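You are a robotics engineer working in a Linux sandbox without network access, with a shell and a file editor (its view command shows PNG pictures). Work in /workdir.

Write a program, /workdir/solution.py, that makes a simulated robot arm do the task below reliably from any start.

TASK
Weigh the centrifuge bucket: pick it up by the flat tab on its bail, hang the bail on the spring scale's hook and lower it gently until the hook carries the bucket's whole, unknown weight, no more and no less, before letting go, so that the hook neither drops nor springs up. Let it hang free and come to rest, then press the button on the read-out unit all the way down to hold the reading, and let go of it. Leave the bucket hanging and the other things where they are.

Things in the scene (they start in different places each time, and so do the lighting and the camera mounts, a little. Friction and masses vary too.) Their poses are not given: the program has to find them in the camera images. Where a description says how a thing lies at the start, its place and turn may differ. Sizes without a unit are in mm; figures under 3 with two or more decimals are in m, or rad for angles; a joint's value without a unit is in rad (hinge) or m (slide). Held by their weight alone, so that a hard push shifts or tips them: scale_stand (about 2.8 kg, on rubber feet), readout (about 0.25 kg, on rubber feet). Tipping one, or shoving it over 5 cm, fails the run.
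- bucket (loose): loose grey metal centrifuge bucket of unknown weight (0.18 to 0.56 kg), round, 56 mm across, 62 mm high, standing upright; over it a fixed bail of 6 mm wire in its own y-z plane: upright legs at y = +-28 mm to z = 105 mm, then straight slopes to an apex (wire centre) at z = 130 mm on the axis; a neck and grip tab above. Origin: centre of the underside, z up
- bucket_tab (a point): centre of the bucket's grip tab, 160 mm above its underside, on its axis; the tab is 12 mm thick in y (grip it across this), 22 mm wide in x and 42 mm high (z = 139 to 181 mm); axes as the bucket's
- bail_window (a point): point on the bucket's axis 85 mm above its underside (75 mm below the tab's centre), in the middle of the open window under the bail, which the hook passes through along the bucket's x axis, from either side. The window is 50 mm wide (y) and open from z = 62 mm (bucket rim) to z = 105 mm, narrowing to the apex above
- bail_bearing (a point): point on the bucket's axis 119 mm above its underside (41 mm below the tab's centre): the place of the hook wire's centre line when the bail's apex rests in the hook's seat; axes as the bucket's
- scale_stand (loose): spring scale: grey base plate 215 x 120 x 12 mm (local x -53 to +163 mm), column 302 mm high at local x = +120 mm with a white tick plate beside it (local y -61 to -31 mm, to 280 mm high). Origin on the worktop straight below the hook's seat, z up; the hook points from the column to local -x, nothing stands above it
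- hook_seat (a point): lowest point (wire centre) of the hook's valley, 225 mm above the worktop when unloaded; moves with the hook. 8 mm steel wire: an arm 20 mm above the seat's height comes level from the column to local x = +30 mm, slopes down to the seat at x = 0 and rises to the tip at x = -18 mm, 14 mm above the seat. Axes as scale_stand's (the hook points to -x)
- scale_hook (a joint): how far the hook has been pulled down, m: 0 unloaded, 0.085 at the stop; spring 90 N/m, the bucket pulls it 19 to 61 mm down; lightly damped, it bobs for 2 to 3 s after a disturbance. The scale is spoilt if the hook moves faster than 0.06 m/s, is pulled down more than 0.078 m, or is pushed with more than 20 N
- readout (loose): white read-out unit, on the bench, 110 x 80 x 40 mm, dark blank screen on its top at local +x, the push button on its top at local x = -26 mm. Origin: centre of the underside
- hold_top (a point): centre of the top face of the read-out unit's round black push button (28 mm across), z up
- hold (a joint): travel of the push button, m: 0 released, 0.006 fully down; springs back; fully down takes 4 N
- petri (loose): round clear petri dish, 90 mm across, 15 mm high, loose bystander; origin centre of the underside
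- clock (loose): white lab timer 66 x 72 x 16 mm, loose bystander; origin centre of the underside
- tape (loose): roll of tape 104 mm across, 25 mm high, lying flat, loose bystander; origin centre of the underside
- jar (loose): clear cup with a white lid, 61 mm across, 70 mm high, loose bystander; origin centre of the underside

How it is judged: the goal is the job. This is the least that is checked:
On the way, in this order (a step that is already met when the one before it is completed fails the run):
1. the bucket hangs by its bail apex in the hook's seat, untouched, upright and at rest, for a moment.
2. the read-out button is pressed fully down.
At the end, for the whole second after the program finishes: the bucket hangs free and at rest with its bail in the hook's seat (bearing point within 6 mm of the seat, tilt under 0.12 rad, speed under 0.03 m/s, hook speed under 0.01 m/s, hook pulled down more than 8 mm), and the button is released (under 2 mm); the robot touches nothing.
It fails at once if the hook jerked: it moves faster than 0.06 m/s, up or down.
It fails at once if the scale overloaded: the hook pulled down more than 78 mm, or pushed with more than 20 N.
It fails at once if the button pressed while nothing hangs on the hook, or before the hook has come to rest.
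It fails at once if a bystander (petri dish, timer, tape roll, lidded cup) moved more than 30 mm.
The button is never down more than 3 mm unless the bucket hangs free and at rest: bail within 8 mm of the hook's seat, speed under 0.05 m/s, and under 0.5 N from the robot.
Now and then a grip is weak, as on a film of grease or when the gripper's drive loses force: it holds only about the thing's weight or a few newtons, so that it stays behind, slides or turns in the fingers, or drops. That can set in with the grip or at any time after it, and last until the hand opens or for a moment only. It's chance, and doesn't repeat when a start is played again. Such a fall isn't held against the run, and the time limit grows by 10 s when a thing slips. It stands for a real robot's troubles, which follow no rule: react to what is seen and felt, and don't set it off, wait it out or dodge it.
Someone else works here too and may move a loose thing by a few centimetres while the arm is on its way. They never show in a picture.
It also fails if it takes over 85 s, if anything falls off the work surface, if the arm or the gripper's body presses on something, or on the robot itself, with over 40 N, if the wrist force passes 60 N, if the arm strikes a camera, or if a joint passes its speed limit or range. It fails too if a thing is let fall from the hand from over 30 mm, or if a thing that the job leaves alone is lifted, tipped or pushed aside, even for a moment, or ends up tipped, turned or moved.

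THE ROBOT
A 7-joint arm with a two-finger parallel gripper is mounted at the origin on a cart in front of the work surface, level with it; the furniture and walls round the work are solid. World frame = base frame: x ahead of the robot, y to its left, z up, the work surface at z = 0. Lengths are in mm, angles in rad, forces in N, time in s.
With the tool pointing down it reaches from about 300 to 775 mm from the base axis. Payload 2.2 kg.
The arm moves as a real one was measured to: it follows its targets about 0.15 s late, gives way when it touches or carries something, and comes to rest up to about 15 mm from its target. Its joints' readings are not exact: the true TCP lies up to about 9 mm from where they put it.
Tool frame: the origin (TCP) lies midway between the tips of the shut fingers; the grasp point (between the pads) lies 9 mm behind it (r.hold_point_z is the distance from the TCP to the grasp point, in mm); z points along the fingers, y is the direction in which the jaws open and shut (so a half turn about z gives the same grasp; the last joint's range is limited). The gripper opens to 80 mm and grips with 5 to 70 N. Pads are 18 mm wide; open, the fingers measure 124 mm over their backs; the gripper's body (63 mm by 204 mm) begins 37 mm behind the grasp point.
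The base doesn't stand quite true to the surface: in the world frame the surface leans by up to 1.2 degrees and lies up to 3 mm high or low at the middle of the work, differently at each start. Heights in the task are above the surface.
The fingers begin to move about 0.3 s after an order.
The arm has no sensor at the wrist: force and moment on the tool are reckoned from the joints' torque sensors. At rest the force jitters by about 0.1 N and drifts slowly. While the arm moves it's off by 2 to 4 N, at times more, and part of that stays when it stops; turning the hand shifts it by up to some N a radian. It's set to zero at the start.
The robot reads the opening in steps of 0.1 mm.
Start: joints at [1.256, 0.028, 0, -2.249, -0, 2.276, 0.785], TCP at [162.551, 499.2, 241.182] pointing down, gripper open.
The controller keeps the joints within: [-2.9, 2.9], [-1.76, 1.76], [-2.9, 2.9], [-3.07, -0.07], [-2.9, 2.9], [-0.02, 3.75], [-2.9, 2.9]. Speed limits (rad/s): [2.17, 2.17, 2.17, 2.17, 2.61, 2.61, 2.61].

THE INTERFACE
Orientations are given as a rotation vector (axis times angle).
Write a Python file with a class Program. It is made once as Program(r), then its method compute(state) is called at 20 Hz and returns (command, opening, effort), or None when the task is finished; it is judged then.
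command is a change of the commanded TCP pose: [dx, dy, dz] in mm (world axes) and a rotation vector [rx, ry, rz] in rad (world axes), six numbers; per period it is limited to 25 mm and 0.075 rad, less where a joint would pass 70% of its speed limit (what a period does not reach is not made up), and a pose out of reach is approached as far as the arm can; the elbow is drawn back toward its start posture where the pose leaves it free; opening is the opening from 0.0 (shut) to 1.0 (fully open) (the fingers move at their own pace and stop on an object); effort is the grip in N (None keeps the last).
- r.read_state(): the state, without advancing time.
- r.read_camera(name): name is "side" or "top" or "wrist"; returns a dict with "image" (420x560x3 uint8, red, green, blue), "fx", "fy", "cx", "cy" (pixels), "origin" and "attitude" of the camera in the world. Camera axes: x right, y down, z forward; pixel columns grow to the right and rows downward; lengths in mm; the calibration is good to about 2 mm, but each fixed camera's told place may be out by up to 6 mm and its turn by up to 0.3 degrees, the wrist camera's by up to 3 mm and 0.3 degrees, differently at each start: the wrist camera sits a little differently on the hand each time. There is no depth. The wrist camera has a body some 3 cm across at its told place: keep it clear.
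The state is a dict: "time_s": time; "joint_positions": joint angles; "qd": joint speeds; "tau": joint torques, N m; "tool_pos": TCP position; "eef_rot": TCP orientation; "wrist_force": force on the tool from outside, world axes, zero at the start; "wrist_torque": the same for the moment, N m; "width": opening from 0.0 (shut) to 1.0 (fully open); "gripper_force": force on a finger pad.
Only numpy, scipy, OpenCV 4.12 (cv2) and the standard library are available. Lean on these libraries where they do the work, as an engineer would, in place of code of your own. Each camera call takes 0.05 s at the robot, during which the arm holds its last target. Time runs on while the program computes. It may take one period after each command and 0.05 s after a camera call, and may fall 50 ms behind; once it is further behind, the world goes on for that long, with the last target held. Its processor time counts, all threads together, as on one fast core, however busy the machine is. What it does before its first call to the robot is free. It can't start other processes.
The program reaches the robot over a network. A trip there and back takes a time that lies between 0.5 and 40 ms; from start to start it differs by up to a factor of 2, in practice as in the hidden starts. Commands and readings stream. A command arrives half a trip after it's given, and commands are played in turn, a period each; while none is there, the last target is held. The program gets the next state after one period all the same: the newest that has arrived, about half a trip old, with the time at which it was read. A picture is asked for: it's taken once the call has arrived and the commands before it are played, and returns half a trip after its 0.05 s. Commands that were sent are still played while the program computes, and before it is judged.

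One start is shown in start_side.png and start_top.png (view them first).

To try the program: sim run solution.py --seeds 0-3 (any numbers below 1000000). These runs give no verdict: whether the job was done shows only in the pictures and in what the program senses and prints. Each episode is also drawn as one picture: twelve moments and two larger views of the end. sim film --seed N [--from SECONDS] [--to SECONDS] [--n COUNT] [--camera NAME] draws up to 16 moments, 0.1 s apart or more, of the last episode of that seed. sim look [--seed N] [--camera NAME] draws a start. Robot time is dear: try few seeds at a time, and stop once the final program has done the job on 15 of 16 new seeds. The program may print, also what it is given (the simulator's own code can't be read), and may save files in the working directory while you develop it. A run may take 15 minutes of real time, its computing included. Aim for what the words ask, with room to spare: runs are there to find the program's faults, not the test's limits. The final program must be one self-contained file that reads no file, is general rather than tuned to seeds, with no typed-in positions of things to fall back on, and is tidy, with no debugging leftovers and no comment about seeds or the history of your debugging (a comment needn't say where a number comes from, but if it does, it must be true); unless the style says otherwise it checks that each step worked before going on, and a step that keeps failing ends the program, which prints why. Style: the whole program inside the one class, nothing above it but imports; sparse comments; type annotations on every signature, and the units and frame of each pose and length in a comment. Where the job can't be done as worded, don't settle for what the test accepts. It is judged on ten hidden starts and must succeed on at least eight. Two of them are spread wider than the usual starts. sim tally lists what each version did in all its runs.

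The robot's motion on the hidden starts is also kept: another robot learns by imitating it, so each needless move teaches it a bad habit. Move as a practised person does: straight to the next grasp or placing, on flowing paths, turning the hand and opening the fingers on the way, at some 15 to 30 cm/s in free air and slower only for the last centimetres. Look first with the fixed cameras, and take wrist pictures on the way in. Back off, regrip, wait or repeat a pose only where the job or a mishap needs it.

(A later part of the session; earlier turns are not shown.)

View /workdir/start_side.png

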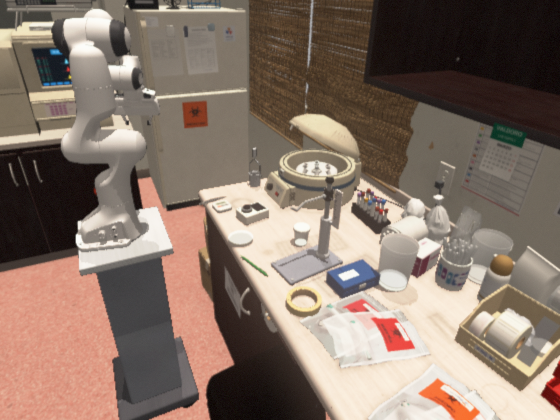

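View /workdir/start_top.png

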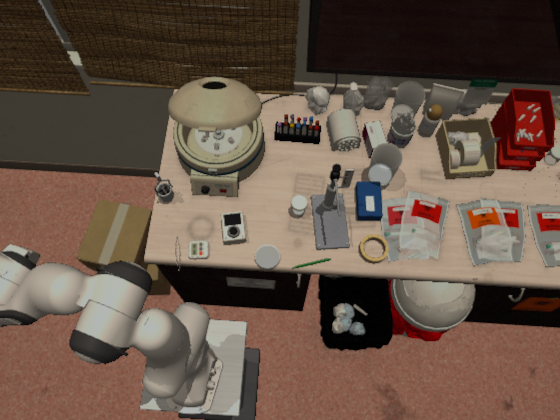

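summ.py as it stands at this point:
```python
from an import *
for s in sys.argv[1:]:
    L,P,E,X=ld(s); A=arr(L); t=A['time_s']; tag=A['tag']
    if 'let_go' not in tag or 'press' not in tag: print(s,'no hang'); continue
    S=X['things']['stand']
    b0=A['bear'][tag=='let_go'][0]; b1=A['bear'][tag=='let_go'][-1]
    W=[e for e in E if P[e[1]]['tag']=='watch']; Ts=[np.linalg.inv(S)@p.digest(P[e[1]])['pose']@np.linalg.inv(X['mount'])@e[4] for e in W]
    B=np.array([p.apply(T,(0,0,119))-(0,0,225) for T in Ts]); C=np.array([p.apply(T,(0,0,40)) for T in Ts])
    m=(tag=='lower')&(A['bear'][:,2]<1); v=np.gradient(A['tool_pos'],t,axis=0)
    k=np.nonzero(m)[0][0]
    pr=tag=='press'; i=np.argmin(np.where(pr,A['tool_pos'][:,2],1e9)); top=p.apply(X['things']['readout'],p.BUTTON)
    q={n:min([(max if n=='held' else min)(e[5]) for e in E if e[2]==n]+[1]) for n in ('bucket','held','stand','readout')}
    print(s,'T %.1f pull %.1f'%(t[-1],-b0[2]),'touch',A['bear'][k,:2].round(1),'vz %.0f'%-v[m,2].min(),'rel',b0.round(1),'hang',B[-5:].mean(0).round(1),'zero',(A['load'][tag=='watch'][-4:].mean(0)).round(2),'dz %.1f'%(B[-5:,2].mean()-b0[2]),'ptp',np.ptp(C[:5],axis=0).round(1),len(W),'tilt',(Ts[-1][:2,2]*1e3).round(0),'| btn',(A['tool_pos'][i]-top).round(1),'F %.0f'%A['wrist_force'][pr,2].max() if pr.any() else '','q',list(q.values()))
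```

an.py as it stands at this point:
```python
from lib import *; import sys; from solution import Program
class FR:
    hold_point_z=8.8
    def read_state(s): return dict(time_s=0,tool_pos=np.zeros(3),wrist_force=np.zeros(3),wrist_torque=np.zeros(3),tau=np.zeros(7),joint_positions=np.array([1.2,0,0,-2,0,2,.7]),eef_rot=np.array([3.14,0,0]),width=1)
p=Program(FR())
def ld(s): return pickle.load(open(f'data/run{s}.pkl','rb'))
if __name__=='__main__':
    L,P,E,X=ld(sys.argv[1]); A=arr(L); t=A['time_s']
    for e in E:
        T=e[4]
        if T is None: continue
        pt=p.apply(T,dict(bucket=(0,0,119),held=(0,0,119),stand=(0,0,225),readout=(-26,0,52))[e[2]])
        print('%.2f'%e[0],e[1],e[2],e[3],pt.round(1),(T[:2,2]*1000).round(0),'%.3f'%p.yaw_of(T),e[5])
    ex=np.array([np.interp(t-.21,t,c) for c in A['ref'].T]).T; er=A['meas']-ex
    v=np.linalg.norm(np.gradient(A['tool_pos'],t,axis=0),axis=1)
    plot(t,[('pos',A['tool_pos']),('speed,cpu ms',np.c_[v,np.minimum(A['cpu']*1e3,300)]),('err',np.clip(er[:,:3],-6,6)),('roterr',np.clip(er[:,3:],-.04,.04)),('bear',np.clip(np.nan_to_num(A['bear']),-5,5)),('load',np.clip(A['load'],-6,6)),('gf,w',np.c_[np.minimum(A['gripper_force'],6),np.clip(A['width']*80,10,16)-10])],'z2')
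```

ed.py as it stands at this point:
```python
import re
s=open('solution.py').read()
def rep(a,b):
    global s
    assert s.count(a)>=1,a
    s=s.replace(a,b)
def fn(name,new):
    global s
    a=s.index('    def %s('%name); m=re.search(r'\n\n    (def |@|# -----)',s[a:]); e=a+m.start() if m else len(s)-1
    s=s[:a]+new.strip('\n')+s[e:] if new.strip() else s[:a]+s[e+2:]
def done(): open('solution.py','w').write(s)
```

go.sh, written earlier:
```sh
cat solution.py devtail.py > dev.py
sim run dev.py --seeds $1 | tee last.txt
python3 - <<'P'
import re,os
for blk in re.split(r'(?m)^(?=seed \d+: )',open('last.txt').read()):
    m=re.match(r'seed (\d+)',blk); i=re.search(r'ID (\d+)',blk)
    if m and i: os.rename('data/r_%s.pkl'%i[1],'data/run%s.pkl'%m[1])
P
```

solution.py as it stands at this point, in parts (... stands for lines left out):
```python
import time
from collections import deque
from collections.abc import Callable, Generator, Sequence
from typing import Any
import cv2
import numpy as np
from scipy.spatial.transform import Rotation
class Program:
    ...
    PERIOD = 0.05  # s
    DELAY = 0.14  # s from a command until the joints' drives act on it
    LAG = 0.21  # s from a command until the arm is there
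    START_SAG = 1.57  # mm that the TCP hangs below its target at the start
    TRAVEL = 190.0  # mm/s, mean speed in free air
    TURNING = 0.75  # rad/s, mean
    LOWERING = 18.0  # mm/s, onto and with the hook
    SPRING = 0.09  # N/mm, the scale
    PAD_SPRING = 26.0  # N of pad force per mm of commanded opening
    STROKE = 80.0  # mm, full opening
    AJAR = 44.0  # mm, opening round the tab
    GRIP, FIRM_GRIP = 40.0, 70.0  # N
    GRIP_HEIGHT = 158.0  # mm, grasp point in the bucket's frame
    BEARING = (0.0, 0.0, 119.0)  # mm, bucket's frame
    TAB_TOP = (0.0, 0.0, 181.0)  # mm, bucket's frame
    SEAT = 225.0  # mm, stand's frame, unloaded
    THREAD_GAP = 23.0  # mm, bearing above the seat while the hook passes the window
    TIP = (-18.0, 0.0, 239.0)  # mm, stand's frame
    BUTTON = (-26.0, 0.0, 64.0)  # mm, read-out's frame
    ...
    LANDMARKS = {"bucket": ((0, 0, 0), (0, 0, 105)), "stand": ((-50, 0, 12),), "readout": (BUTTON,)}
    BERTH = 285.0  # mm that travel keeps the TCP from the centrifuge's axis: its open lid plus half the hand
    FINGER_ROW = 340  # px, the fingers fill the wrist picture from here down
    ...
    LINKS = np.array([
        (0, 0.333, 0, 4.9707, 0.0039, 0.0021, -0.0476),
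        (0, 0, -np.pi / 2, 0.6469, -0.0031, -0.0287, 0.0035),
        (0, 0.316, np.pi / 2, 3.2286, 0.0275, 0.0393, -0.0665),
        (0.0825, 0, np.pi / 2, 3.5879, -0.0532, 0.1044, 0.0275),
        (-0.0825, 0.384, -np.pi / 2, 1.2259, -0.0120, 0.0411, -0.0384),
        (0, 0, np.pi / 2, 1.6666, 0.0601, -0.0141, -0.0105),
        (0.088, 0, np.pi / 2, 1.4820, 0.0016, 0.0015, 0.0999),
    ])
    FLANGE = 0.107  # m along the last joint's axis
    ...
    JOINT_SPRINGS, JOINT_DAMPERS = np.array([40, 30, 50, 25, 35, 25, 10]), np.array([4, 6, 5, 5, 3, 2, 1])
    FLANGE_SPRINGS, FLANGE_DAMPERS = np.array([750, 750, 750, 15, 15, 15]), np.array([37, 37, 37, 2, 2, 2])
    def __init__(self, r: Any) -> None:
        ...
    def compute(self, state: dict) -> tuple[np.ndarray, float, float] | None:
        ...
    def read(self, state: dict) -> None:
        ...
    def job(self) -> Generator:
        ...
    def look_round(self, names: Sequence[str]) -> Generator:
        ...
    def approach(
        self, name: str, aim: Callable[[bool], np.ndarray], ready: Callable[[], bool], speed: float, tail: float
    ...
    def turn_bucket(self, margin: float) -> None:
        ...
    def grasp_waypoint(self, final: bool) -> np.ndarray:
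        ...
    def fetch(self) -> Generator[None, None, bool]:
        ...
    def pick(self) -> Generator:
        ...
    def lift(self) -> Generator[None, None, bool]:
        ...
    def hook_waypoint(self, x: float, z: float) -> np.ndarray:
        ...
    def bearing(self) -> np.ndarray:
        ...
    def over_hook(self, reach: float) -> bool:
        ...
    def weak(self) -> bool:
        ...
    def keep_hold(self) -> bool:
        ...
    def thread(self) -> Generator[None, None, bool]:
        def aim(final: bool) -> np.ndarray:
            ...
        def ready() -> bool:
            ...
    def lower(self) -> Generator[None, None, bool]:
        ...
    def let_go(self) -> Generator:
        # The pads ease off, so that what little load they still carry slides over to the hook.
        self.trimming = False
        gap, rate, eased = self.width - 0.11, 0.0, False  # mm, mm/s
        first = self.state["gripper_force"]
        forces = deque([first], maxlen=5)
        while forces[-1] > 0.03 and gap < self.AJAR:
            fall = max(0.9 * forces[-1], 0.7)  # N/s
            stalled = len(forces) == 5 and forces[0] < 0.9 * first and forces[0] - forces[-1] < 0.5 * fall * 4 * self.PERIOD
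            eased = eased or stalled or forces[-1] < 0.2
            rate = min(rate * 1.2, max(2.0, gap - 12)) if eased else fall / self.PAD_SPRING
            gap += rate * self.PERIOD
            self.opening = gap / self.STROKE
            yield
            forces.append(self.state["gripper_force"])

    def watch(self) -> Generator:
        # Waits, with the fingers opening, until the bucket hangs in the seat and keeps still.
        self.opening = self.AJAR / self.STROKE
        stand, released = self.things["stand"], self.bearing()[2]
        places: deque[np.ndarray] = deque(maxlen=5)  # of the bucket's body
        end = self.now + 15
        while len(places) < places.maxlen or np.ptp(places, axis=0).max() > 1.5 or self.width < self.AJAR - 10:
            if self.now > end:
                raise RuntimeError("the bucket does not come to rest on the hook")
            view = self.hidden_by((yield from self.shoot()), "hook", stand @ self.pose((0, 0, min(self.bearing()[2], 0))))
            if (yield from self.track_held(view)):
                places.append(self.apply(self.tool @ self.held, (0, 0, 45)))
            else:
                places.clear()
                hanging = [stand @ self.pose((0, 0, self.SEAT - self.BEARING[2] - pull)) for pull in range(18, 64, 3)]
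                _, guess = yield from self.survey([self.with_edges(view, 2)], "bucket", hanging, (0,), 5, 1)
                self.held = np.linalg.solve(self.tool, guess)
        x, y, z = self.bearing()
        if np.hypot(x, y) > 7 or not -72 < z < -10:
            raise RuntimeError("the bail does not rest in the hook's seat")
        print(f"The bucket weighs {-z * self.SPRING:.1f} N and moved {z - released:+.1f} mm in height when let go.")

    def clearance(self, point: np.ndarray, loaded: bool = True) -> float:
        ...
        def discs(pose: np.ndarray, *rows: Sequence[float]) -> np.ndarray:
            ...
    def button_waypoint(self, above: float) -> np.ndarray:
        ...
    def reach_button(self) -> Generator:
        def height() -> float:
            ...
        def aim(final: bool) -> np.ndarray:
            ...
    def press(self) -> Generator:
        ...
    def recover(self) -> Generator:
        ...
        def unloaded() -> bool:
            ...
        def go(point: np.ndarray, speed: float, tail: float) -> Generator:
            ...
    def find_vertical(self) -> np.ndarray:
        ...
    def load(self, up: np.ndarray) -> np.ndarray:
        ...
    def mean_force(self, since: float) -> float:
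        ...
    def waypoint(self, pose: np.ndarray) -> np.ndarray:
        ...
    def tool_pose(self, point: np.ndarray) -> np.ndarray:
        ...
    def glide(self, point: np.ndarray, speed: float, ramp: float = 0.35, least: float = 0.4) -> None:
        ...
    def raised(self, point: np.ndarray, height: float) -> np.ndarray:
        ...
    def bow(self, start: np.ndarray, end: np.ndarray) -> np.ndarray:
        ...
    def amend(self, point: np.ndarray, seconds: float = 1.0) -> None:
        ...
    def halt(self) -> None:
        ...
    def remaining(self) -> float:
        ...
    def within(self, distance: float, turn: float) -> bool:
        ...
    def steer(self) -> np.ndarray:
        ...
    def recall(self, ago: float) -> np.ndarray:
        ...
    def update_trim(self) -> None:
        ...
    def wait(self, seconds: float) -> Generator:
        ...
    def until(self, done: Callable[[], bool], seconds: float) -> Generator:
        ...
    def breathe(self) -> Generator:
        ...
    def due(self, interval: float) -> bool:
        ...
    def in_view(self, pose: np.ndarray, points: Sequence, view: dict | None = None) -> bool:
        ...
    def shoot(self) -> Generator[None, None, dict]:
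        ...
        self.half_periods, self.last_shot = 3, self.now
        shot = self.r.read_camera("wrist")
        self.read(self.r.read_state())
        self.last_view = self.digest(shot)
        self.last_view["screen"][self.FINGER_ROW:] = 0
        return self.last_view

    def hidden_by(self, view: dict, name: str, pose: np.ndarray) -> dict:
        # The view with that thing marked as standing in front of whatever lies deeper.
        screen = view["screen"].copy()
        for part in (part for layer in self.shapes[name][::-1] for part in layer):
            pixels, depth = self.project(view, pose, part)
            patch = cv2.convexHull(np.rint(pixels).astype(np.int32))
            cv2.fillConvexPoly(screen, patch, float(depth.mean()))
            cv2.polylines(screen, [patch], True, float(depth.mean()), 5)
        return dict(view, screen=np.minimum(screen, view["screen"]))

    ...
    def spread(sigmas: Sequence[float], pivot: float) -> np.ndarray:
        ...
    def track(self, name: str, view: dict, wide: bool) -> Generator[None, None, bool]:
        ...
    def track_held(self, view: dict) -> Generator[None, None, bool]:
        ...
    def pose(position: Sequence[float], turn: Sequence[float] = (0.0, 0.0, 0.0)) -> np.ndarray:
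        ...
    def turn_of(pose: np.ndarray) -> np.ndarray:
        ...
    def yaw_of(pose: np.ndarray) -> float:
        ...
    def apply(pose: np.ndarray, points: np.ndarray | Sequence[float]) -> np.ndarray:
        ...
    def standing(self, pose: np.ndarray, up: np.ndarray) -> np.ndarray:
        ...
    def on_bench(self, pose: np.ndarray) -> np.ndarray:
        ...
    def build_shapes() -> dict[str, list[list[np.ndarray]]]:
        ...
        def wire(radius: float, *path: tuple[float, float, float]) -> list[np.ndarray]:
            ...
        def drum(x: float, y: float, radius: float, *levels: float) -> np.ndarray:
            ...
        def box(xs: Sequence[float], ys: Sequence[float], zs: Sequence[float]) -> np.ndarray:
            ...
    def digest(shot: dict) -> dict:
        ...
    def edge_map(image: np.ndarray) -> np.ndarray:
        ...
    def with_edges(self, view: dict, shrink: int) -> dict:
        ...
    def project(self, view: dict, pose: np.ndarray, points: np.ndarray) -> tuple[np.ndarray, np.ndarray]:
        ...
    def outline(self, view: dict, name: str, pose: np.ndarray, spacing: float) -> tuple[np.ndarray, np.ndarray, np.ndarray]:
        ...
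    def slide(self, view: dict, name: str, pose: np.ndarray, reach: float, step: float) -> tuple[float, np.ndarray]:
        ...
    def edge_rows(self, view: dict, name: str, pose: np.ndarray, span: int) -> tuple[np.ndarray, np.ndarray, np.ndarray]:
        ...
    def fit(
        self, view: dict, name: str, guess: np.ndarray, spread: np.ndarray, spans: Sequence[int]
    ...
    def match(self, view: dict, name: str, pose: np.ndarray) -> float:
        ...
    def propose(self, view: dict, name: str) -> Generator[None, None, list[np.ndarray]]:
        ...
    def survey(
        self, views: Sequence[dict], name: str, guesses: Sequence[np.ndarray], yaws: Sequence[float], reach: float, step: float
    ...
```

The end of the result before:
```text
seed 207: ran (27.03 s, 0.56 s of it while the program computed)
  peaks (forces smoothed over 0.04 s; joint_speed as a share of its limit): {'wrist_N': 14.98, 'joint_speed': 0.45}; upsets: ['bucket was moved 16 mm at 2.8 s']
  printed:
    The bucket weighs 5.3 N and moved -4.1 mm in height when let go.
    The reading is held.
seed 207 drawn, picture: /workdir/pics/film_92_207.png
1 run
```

```bash
cd /workdir && bash go.sh 207; python3 summ.py 207; python3 an.py 207 | tail -22; python3 -c "
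from an import *
L,P,E,X=ld(207); A=arr(L); t=A['time_s']
w=np.minimum(1,np.r_[0,np.linalg.norm(np.diff(A['tool_pos'],axis=0),axis=1)]/1.5)+1e-3
m=(t>=X['lifted'])&(A['tag']=='thread'); print('rough',(np.average(A['wrist_force'][m,2],weights=w[m])-X['tare'])/.09,X['tare'])
m=np.isin(A['tag'],['lower','let_go','watch'])
plot(t[m],[('bear z',A['bear'][m,2]),('bear xy',A['bear'][m,:2]),('load',A['load'][m]),('wf',A['wrist_force'][m]),('gf',np.minimum(A['gripper_force'][m],6))])"
```

View /workdir/pics/z.png

```text
seed 207: ran (28.23 s, 0.56 s of it while the program computed)
  peaks (forces smoothed over 0.04 s; joint_speed as a share of its limit): {'wrist_N': 14.82, 'joint_speed': 0.45}; upsets: ['bucket was moved 16 mm at 2.8 s']
  printed:
    The bucket weighs 5.2 N and moved -0.4 mm in height when let go.
    The reading is held.
    ID 126929023 look_round@0.0 pick@0.0 lift@6.2 thread@7.0 lower@11.8 let_go@17.5 watch@20.3 reach_button@20.9 press@23.9 
seed 207 drawn, picture: /workdir/pics/film_93_207.png
1 run
207 T 26.9 pull 57.5 touch [ 0.7 -0.4] vz 28 rel [  1.2   2.1 -57.5] hang [  1.    2.  -58.2] zero [-0.57  0.26  0.02] dz -0.8 ptp [0.3 0.2 0.3] 5 tilt [4. 4.] | btn [-2.9 -0.  -6.6] F 13 q [0.91, 0.9, 0.88, 0.89]
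7.62 12 held True [ 0.6 -2.5 29.5] [1. 0.] 0.008 [0.95]
8.29 13 held True [ 0.5 -2.5 29.5] [ 1. -0.] 0.007 [0.95]
8.96 14 held True [ 0.5 -2.4 29.4] [2. 2.] 0.007 [0.94]
9.63 15 held True [ 0.6 -2.6 29.4] [ 4. -0.] 0.006 [0.95]
10.00 16 held True [ 0.7 -2.6 29.4] [ 3. -0.] 0.006 [0.96]
10.10 16 stand True [ 568.2 -435.7  231.5] [ 5. -1.] 0.014 [0.93]
10.37 17 held True [ 0.6 -2.6 29.5] [ 3. -1.] 0.007 [0.94]
10.42 17 stand True [ 571.4 -432.8  231.5] [16.  9.] 0.009 [1.0, 0.94]
10.74 18 held True [ 0.5 -2.5 29.7] [ 1. -1.] 0.006 [0.96]
10.79 18 stand True [ 572.6 -431.3  231.4] [19. 17.] 0.007 [0.98, 0.9]
11.11 19 held True [ 0.5 -2.5 29.7] [ 1. -0.] 0.005 [0.95]
11.16 19 stand True [ 571.  -431.1  231.5] [12. 18.] 0.006 [0.99, 0.88]
11.78 20 held True [ 0.6 -2.5 29.5] [ 1. -0.] 0.006 [0.94]
20.40 21 held True [ 0.4 -2.3 29.7] [ 5. -6.] 0.003 [0.91]
20.52 22 held True [ 0.4 -2.3 30. ] [ 7. -5.] 0.003 [0.92]
20.64 23 held True [ 0.4 -2.3 30.1] [ 8. -4.] 0.002 [0.9]
20.77 24 held True [ 0.4 -2.3 30.1] [ 6. -3.] 0.003 [0.92]
20.88 25 held True [ 0.4 -2.3 30. ] [ 6. -4.] 0.003 [0.92]
22.71 26 readout True [ 521.1 -108.1   51.2] [ 5. 23.] 0.039 [0.94]
22.98 27 readout True [ 520.6 -108.7   52.2] [ 2. 22.] 0.045 [0.98]
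23.35 28 readout True [ 520.6 -107.9   55. ] [-9.  3.] 0.055 [0.95]
23.77 29 readout True [ 520.4 -106.1   57.1] [-6.  3.] 0.057 [0.89]
rough -57.19465674738933 -1.4181497384815545
```

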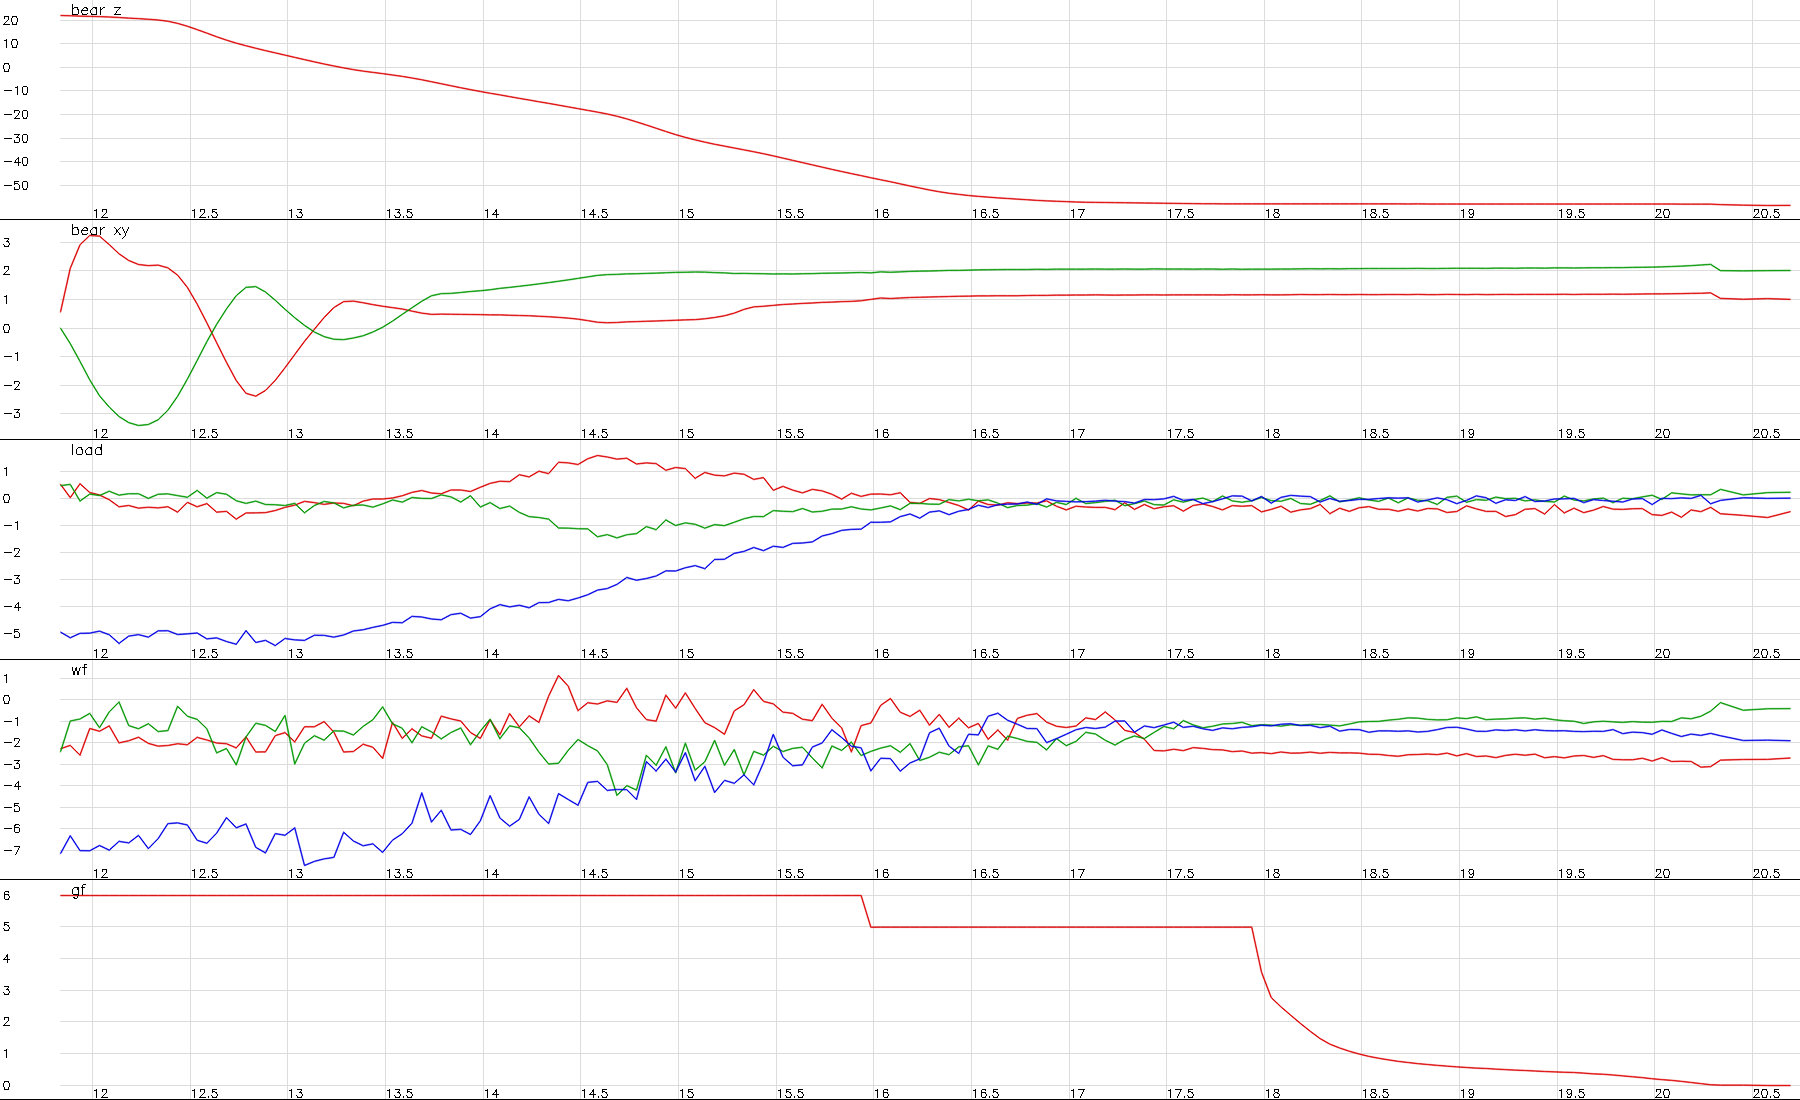

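View /workdir/pics/film_92_207.png

```bash
cd /workdir && cp data/run207.pkl data/run2070.pkl; bash go.sh 207 | head -7; python3 summ.py 207; python3 - <<'E'
from an import *
import glob
for s in list(range(8,18))+[100,101,102,103,2070,207]:
    L,P,E,X=ld(s); A=arr(L); t=A['time_s']
    if 'watch' not in A['tag']: continue
    w=np.minimum(1,np.r_[0,np.linalg.norm(np.diff(A['tool_pos'],axis=0),axis=1)]/1.5)+1e-3
    m=(t>=X['lifted'])&(A['tag']=='thread'); r=(np.average(A['wrist_force'][m,2],weights=w[m])-X['tare'])/.09
    lo=A['tag']=='lower'; g=A['tag']=='let_go'
    fr=A['load'][lo&(A['bear'][:,2]>3)][-10:].mean(0)
    print(s,'rough %.1f'%r,'rel %.1f'%A['bear'][g][0,2],'free %.1f'%(fr[2]/.09),'lat at rel',(A['load'][g][:6].mean(0)-A['load'][A['tag']=='watch'][-4:].mean(0)).round(2),'maxlat %.1f'%np.linalg.norm((A['load'][lo]-fr)[:,:2],axis=1).max(),'letgo %.1f'%(g.sum()*.05))
E
```

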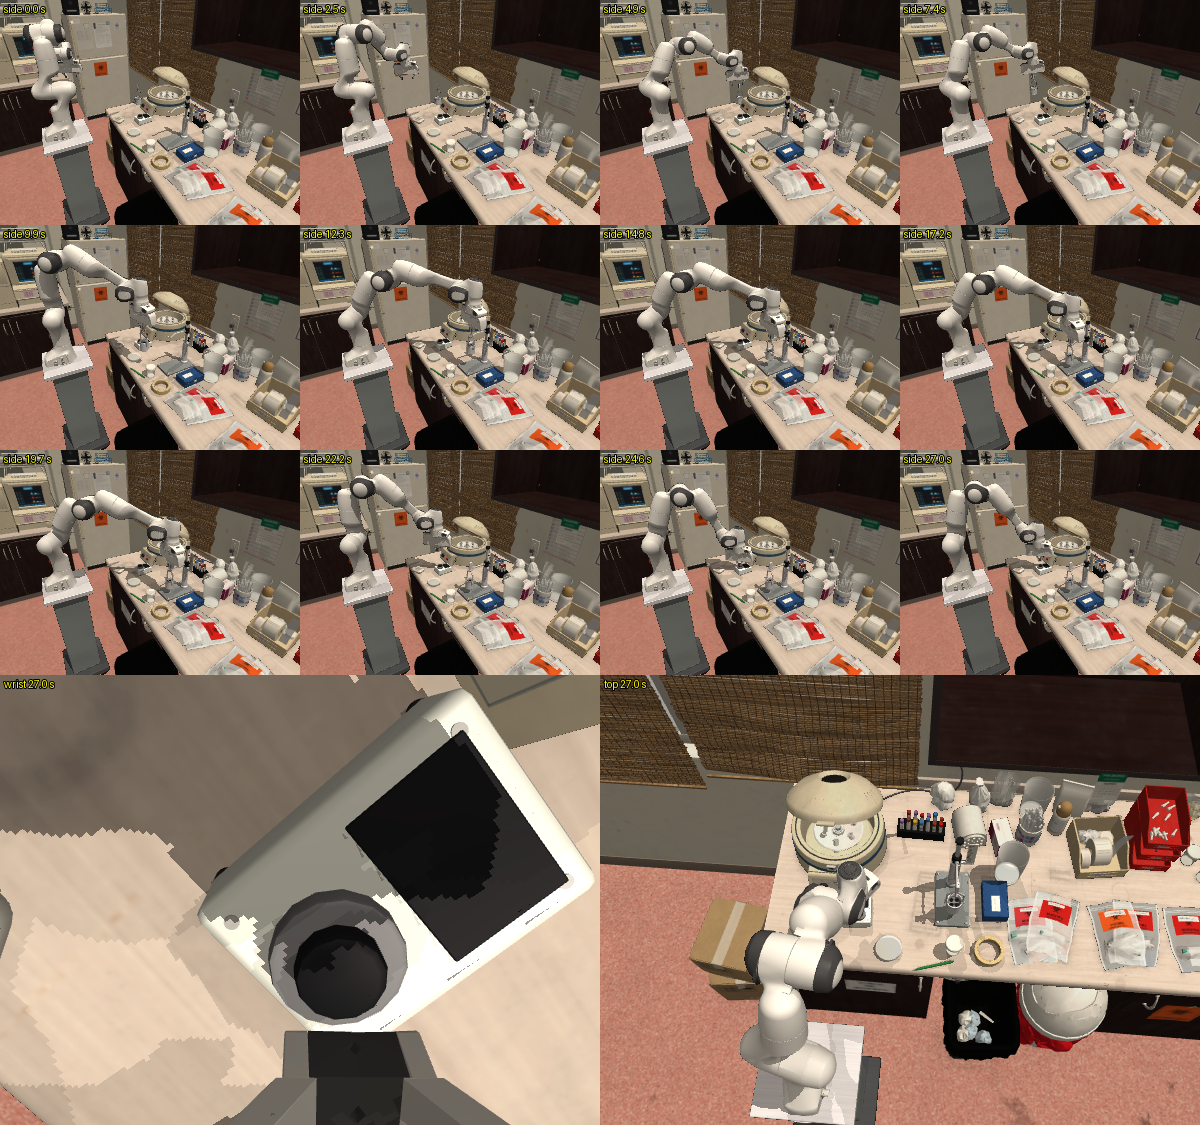

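```text
seed 207: ran (27.76 s, 0.53 s of it while the program computed)
  peaks (forces smoothed over 0.04 s; joint_speed as a share of its limit): {'wrist_N': 14.75, 'joint_speed': 0.45}; upsets: ['bucket was moved 16 mm at 2.7 s']
  printed:
    The bucket weighs 5.2 N and moved -0.5 mm in height when let go.
    The reading is held.
    ID 126929023 look_round@0.0 pick@0.0 lift@6.1 thread@6.9 lower@11.8 let_go@17.3 watch@20.0 reach_button@20.6 press@23.5 
seed 207 drawn, picture: /workdir/pics/film_94_207.png
207 T 26.4 pull 57.4 touch [ 0.7 -0.4] vz 28 rel [  1.2   2.  -57.4] hang [  1.    2.  -58.2] zero [-0.64  0.26  0.06] dz -0.8 ptp [0.2 0.2 0.6] 5 tilt [ 5. -1.] | btn [-2.5  0.  -6.6] F 14 q [0.91, 0.91, 0.88, 0.89]
8 rough -46.4 rel -43.5 free -45.2 lat at rel [ 0.    0.33 -0.05] maxlat 0.9 letgo 3.2
9 rough -47.3 rel -47.0 free -48.4 lat at rel [-0.07  0.23 -0.12] maxlat 1.0 letgo 2.8
10 rough -31.3 rel -29.2 free -29.7 lat at rel [ 0.52 -0.21 -0.01] maxlat 1.5 letgo 2.2
12 rough -42.7 rel -46.6 free -47.1 lat at rel [-0.13  0.3  -0.08] maxlat 1.3 letgo 3.3
13 rough -29.8 rel -28.0 free -27.7 lat at rel [0.17 0.25 0.17] maxlat 1.4 letgo 4.9
14 rough -26.2 rel -23.5 free -24.8 lat at rel [ 0.27  0.28 -0.05] maxlat 1.1 letgo 2.9
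15 rough -34.5 rel -32.2 free -31.4 lat at rel [-0.02  0.13 -0.17] maxlat 0.8 letgo 2.6
16 rough -53.5 rel -61.2 free -64.5 lat at rel [-0.2   0.44  1.02] maxlat 1.3 letgo 2.8
17 rough -34.8 rel -33.2 free -34.8 lat at rel [ 0.37  0.19 -0.1 ] maxlat 1.5 letgo 3.1
100 rough -47.4 rel -43.8 free -47.3 lat at rel [ 0.13 -0.01 -0.19] maxlat 1.2 letgo 2.5
101 rough -47.4 rel -45.5 free -45.7 lat at rel [0.06 0.17 0.1 ] maxlat 0.7 letgo 2.9
102 rough -24.7 rel -21.1 free -22.4 lat at rel [0.08 0.11 0.05] maxlat 0.8 letgo 2.9
103 rough -26.0 rel -25.3 free -26.2 lat at rel [ 0.12  0.19 -0.04] maxlat 0.7 letgo 2.8
2070 rough -57.2 rel -57.5 free -58.2 lat at rel [ 0.28 -0.27 -0.05] maxlat 2.4 letgo 2.8
207 rough -58.4 rel -57.4 free -58.1 lat at rel [ 0.35 -0.39 -0.13] maxlat 2.6 letgo 2.7
```

```bash
cd /workdir && cat > e9.py <<'E'
from ed import *
rep('''        self.trimming = False
        gap, rate''','''        self.trimming = False
        yield from self.track_held((yield from self.shoot_hanging()))
        gap, rate''')
rep('''            view = self.hidden_by((yield from self.shoot()), "hook", stand @ self.pose((0, 0, min(self.bearing()[2], 0))))
''','''            view = yield from self.shoot_hanging()
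''')
rep('''    def hidden_by(''','''    def shoot_hanging(self) -> Generator[None, None, dict]:
        pulled = self.things["stand"] @ self.pose((0, 0, min(self.bearing()[2], 0)))
        return self.hidden_by((yield from self.shoot()), "hook", pulled)

    def hidden_by(''')
done()
E
python3 e9.py; python3 -c "import an" && awk 'length>128{print NR": "length}' solution.py; sim run solution.py --seeds 300-307
```

```text
864: 131
seed 300: ran (23.7 s, 0.75 s of it while the program computed)
  peaks (forces smoothed over 0.04 s; joint_speed as a share of its limit): {'wrist_N': 9.65, 'joint_speed': 0.48}; upsets: ['bucket was moved 15 mm at 3.5 s']
  printed:
    The bucket weighs 2.9 N and moved -0.1 mm in height when let go.
    The reading is held.
seed 301: ran (25.12 s, 0.52 s of it while the program computed)
  peaks (forces smoothed over 0.04 s; joint_speed as a share of its limit): {'wrist_N': 14.85, 'joint_speed': 0.44}; upsets: ['bucket was moved 23 mm at 3.3 s']
  printed:
    The bucket weighs 2.8 N and moved -0.6 mm in height when let go.
    The reading is held.
seed 302: ran (26.52 s, 0.48 s of it while the program computed)
  peaks (forces smoothed over 0.04 s; joint_speed as a share of its limit): {'wrist_N': 17.1, 'joint_speed': 0.35}; upsets: ['bucket was moved 35 mm at 3.4 s']
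  printed:
    The bucket weighs 4.3 N and moved +0.2 mm in height when let go.
    The reading is held.
seed 303: ran (23.51 s, 0.57 s of it while the program computed)
  peaks (forces smoothed over 0.04 s; joint_speed as a share of its limit): {'wrist_N': 11.19, 'joint_speed': 0.42}
  printed:
    The bucket weighs 1.9 N and moved +0.0 mm in height when let go.
    The reading is held.
seed 304: ran (26.09 s, 0.35 s of it while the program computed)
  peaks (forces smoothed over 0.04 s; joint_speed as a share of its limit): {'wrist_N': 16.07, 'joint_speed': 0.43}
  printed:
    The bucket weighs 2.2 N and moved -1.0 mm in height when let go.
    The reading is held.
seed 305: ran (25.02 s, 0.45 s of it while the program computed)
  peaks (forces smoothed over 0.04 s; joint_speed as a share of its limit): {'wrist_N': 16.07, 'joint_speed': 0.41}; upsets: ['bucket was moved 32 mm at 2.7 s']
  printed:
    The bucket weighs 3.4 N and moved +0.1 mm in height when let go.
    The reading is held.
seed 306: ran (26.13 s, 0.63 s of it while the program computed)
  peaks (forces smoothed over 0.04 s; joint_speed as a share of its limit): {'wrist_N': 12.85, 'joint_speed': 0.38}; upsets: ['bucket was moved 31 mm at 2.7 s']
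  printed:
    The bucket weighs 3.6 N and moved +0.4 mm in height when let go.
    The reading is held.
seed 307: ran (19.57 s, 0.64 s of it while the program computed)
  peaks (forces smoothed over 0.04 s; joint_speed as a share of its limit): {'wrist_N': 42.6, 'joint_speed': 0.38}
  printed:
    Stopped: no upright bucket is to be seen
seed 300 drawn, picture: /workdir/pics/film_102_300.png
seed 301 drawn, picture: /workdir/pics/film_102_301.png
seed 302 drawn, picture: /workdir/pics/film_102_302.png
seed 303 drawn, picture: /workdir/pics/film_102_303.png
seed 304 drawn, picture: /workdir/pics/film_102_304.png
seed 305 drawn, picture: /workdir/pics/film_102_305.png
seed 306 drawn, picture: /workdir/pics/film_102_306.png
seed 307 drawn, picture: /workdir/pics/film_102_307.png
8 run
```

View /workdir/pics/film_102_307.png

```bash
cd /workdir && sim film --seed 307 --from 4 --to 11.5 --n 16 --camera wrist; sim tally | tail -4
```

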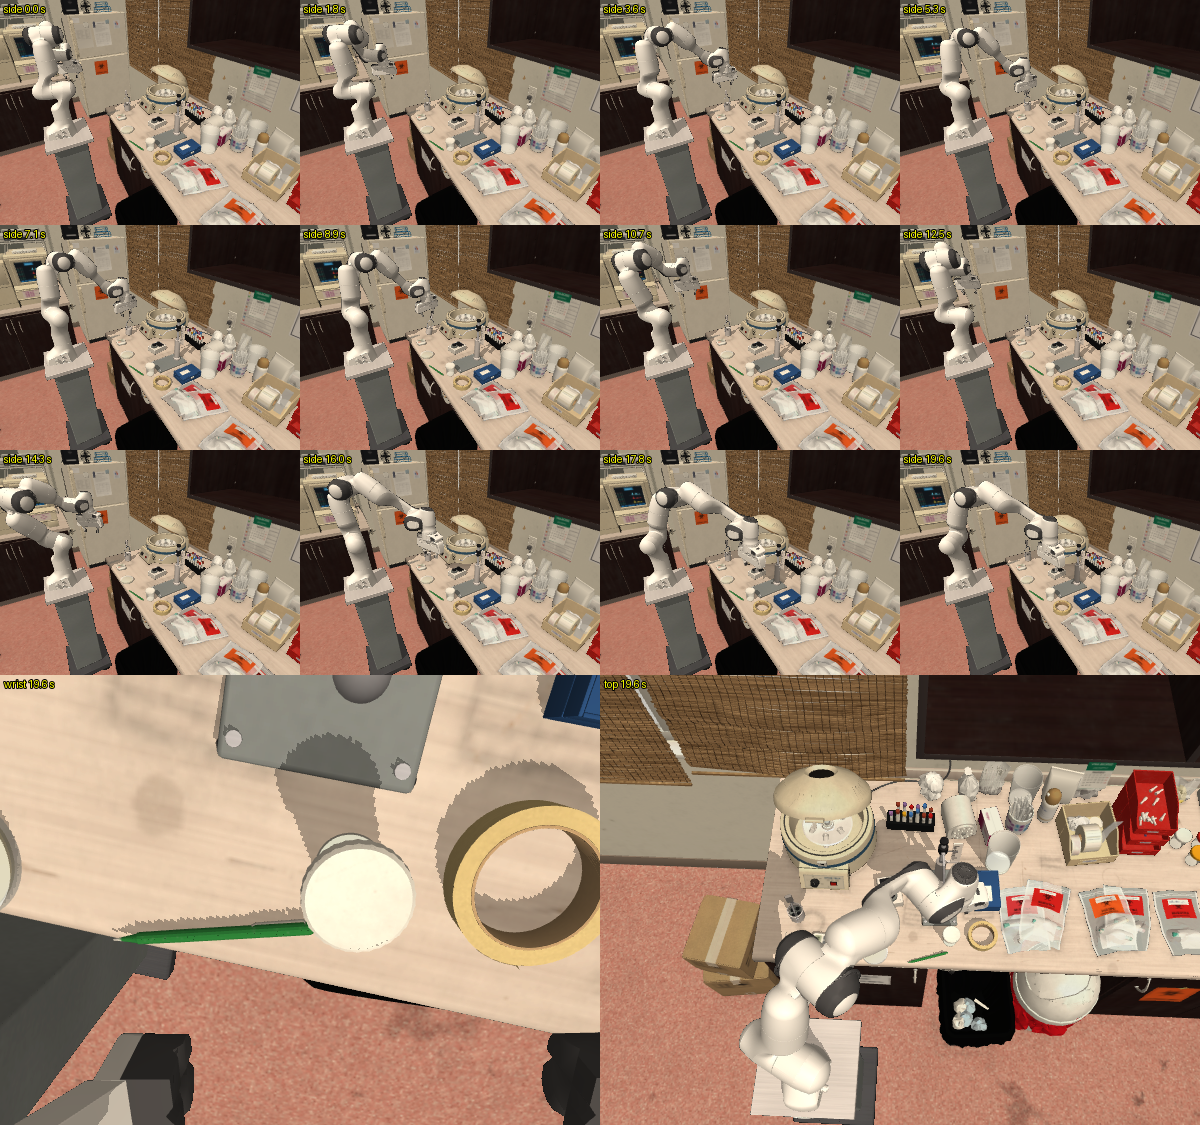

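```text
picture: /workdir/pics/part_2_307.png
version 11, solution.py: 8 runs, on seeds 200-207; peak wrist force 41 N, highest fall 0 mm, largest shift of a thing to be left alone 0 mm
version 12, solution.py: 1 runs, on seeds 207; peak wrist force 15 N, highest fall 0 mm, largest shift of a thing to be left alone 0 mm
version 13, dev.py: 2 runs, on seeds 207; peak wrist force 15 N, highest fall 0 mm, largest shift of a thing to be left alone 0 mm
version 14, solution.py as it stands: 8 runs, on seeds 300-307; peak wrist force 43 N, highest fall 0 mm, largest shift of a thing to be left alone 0 mm
```

View /workdir/pics/part_2_307.png

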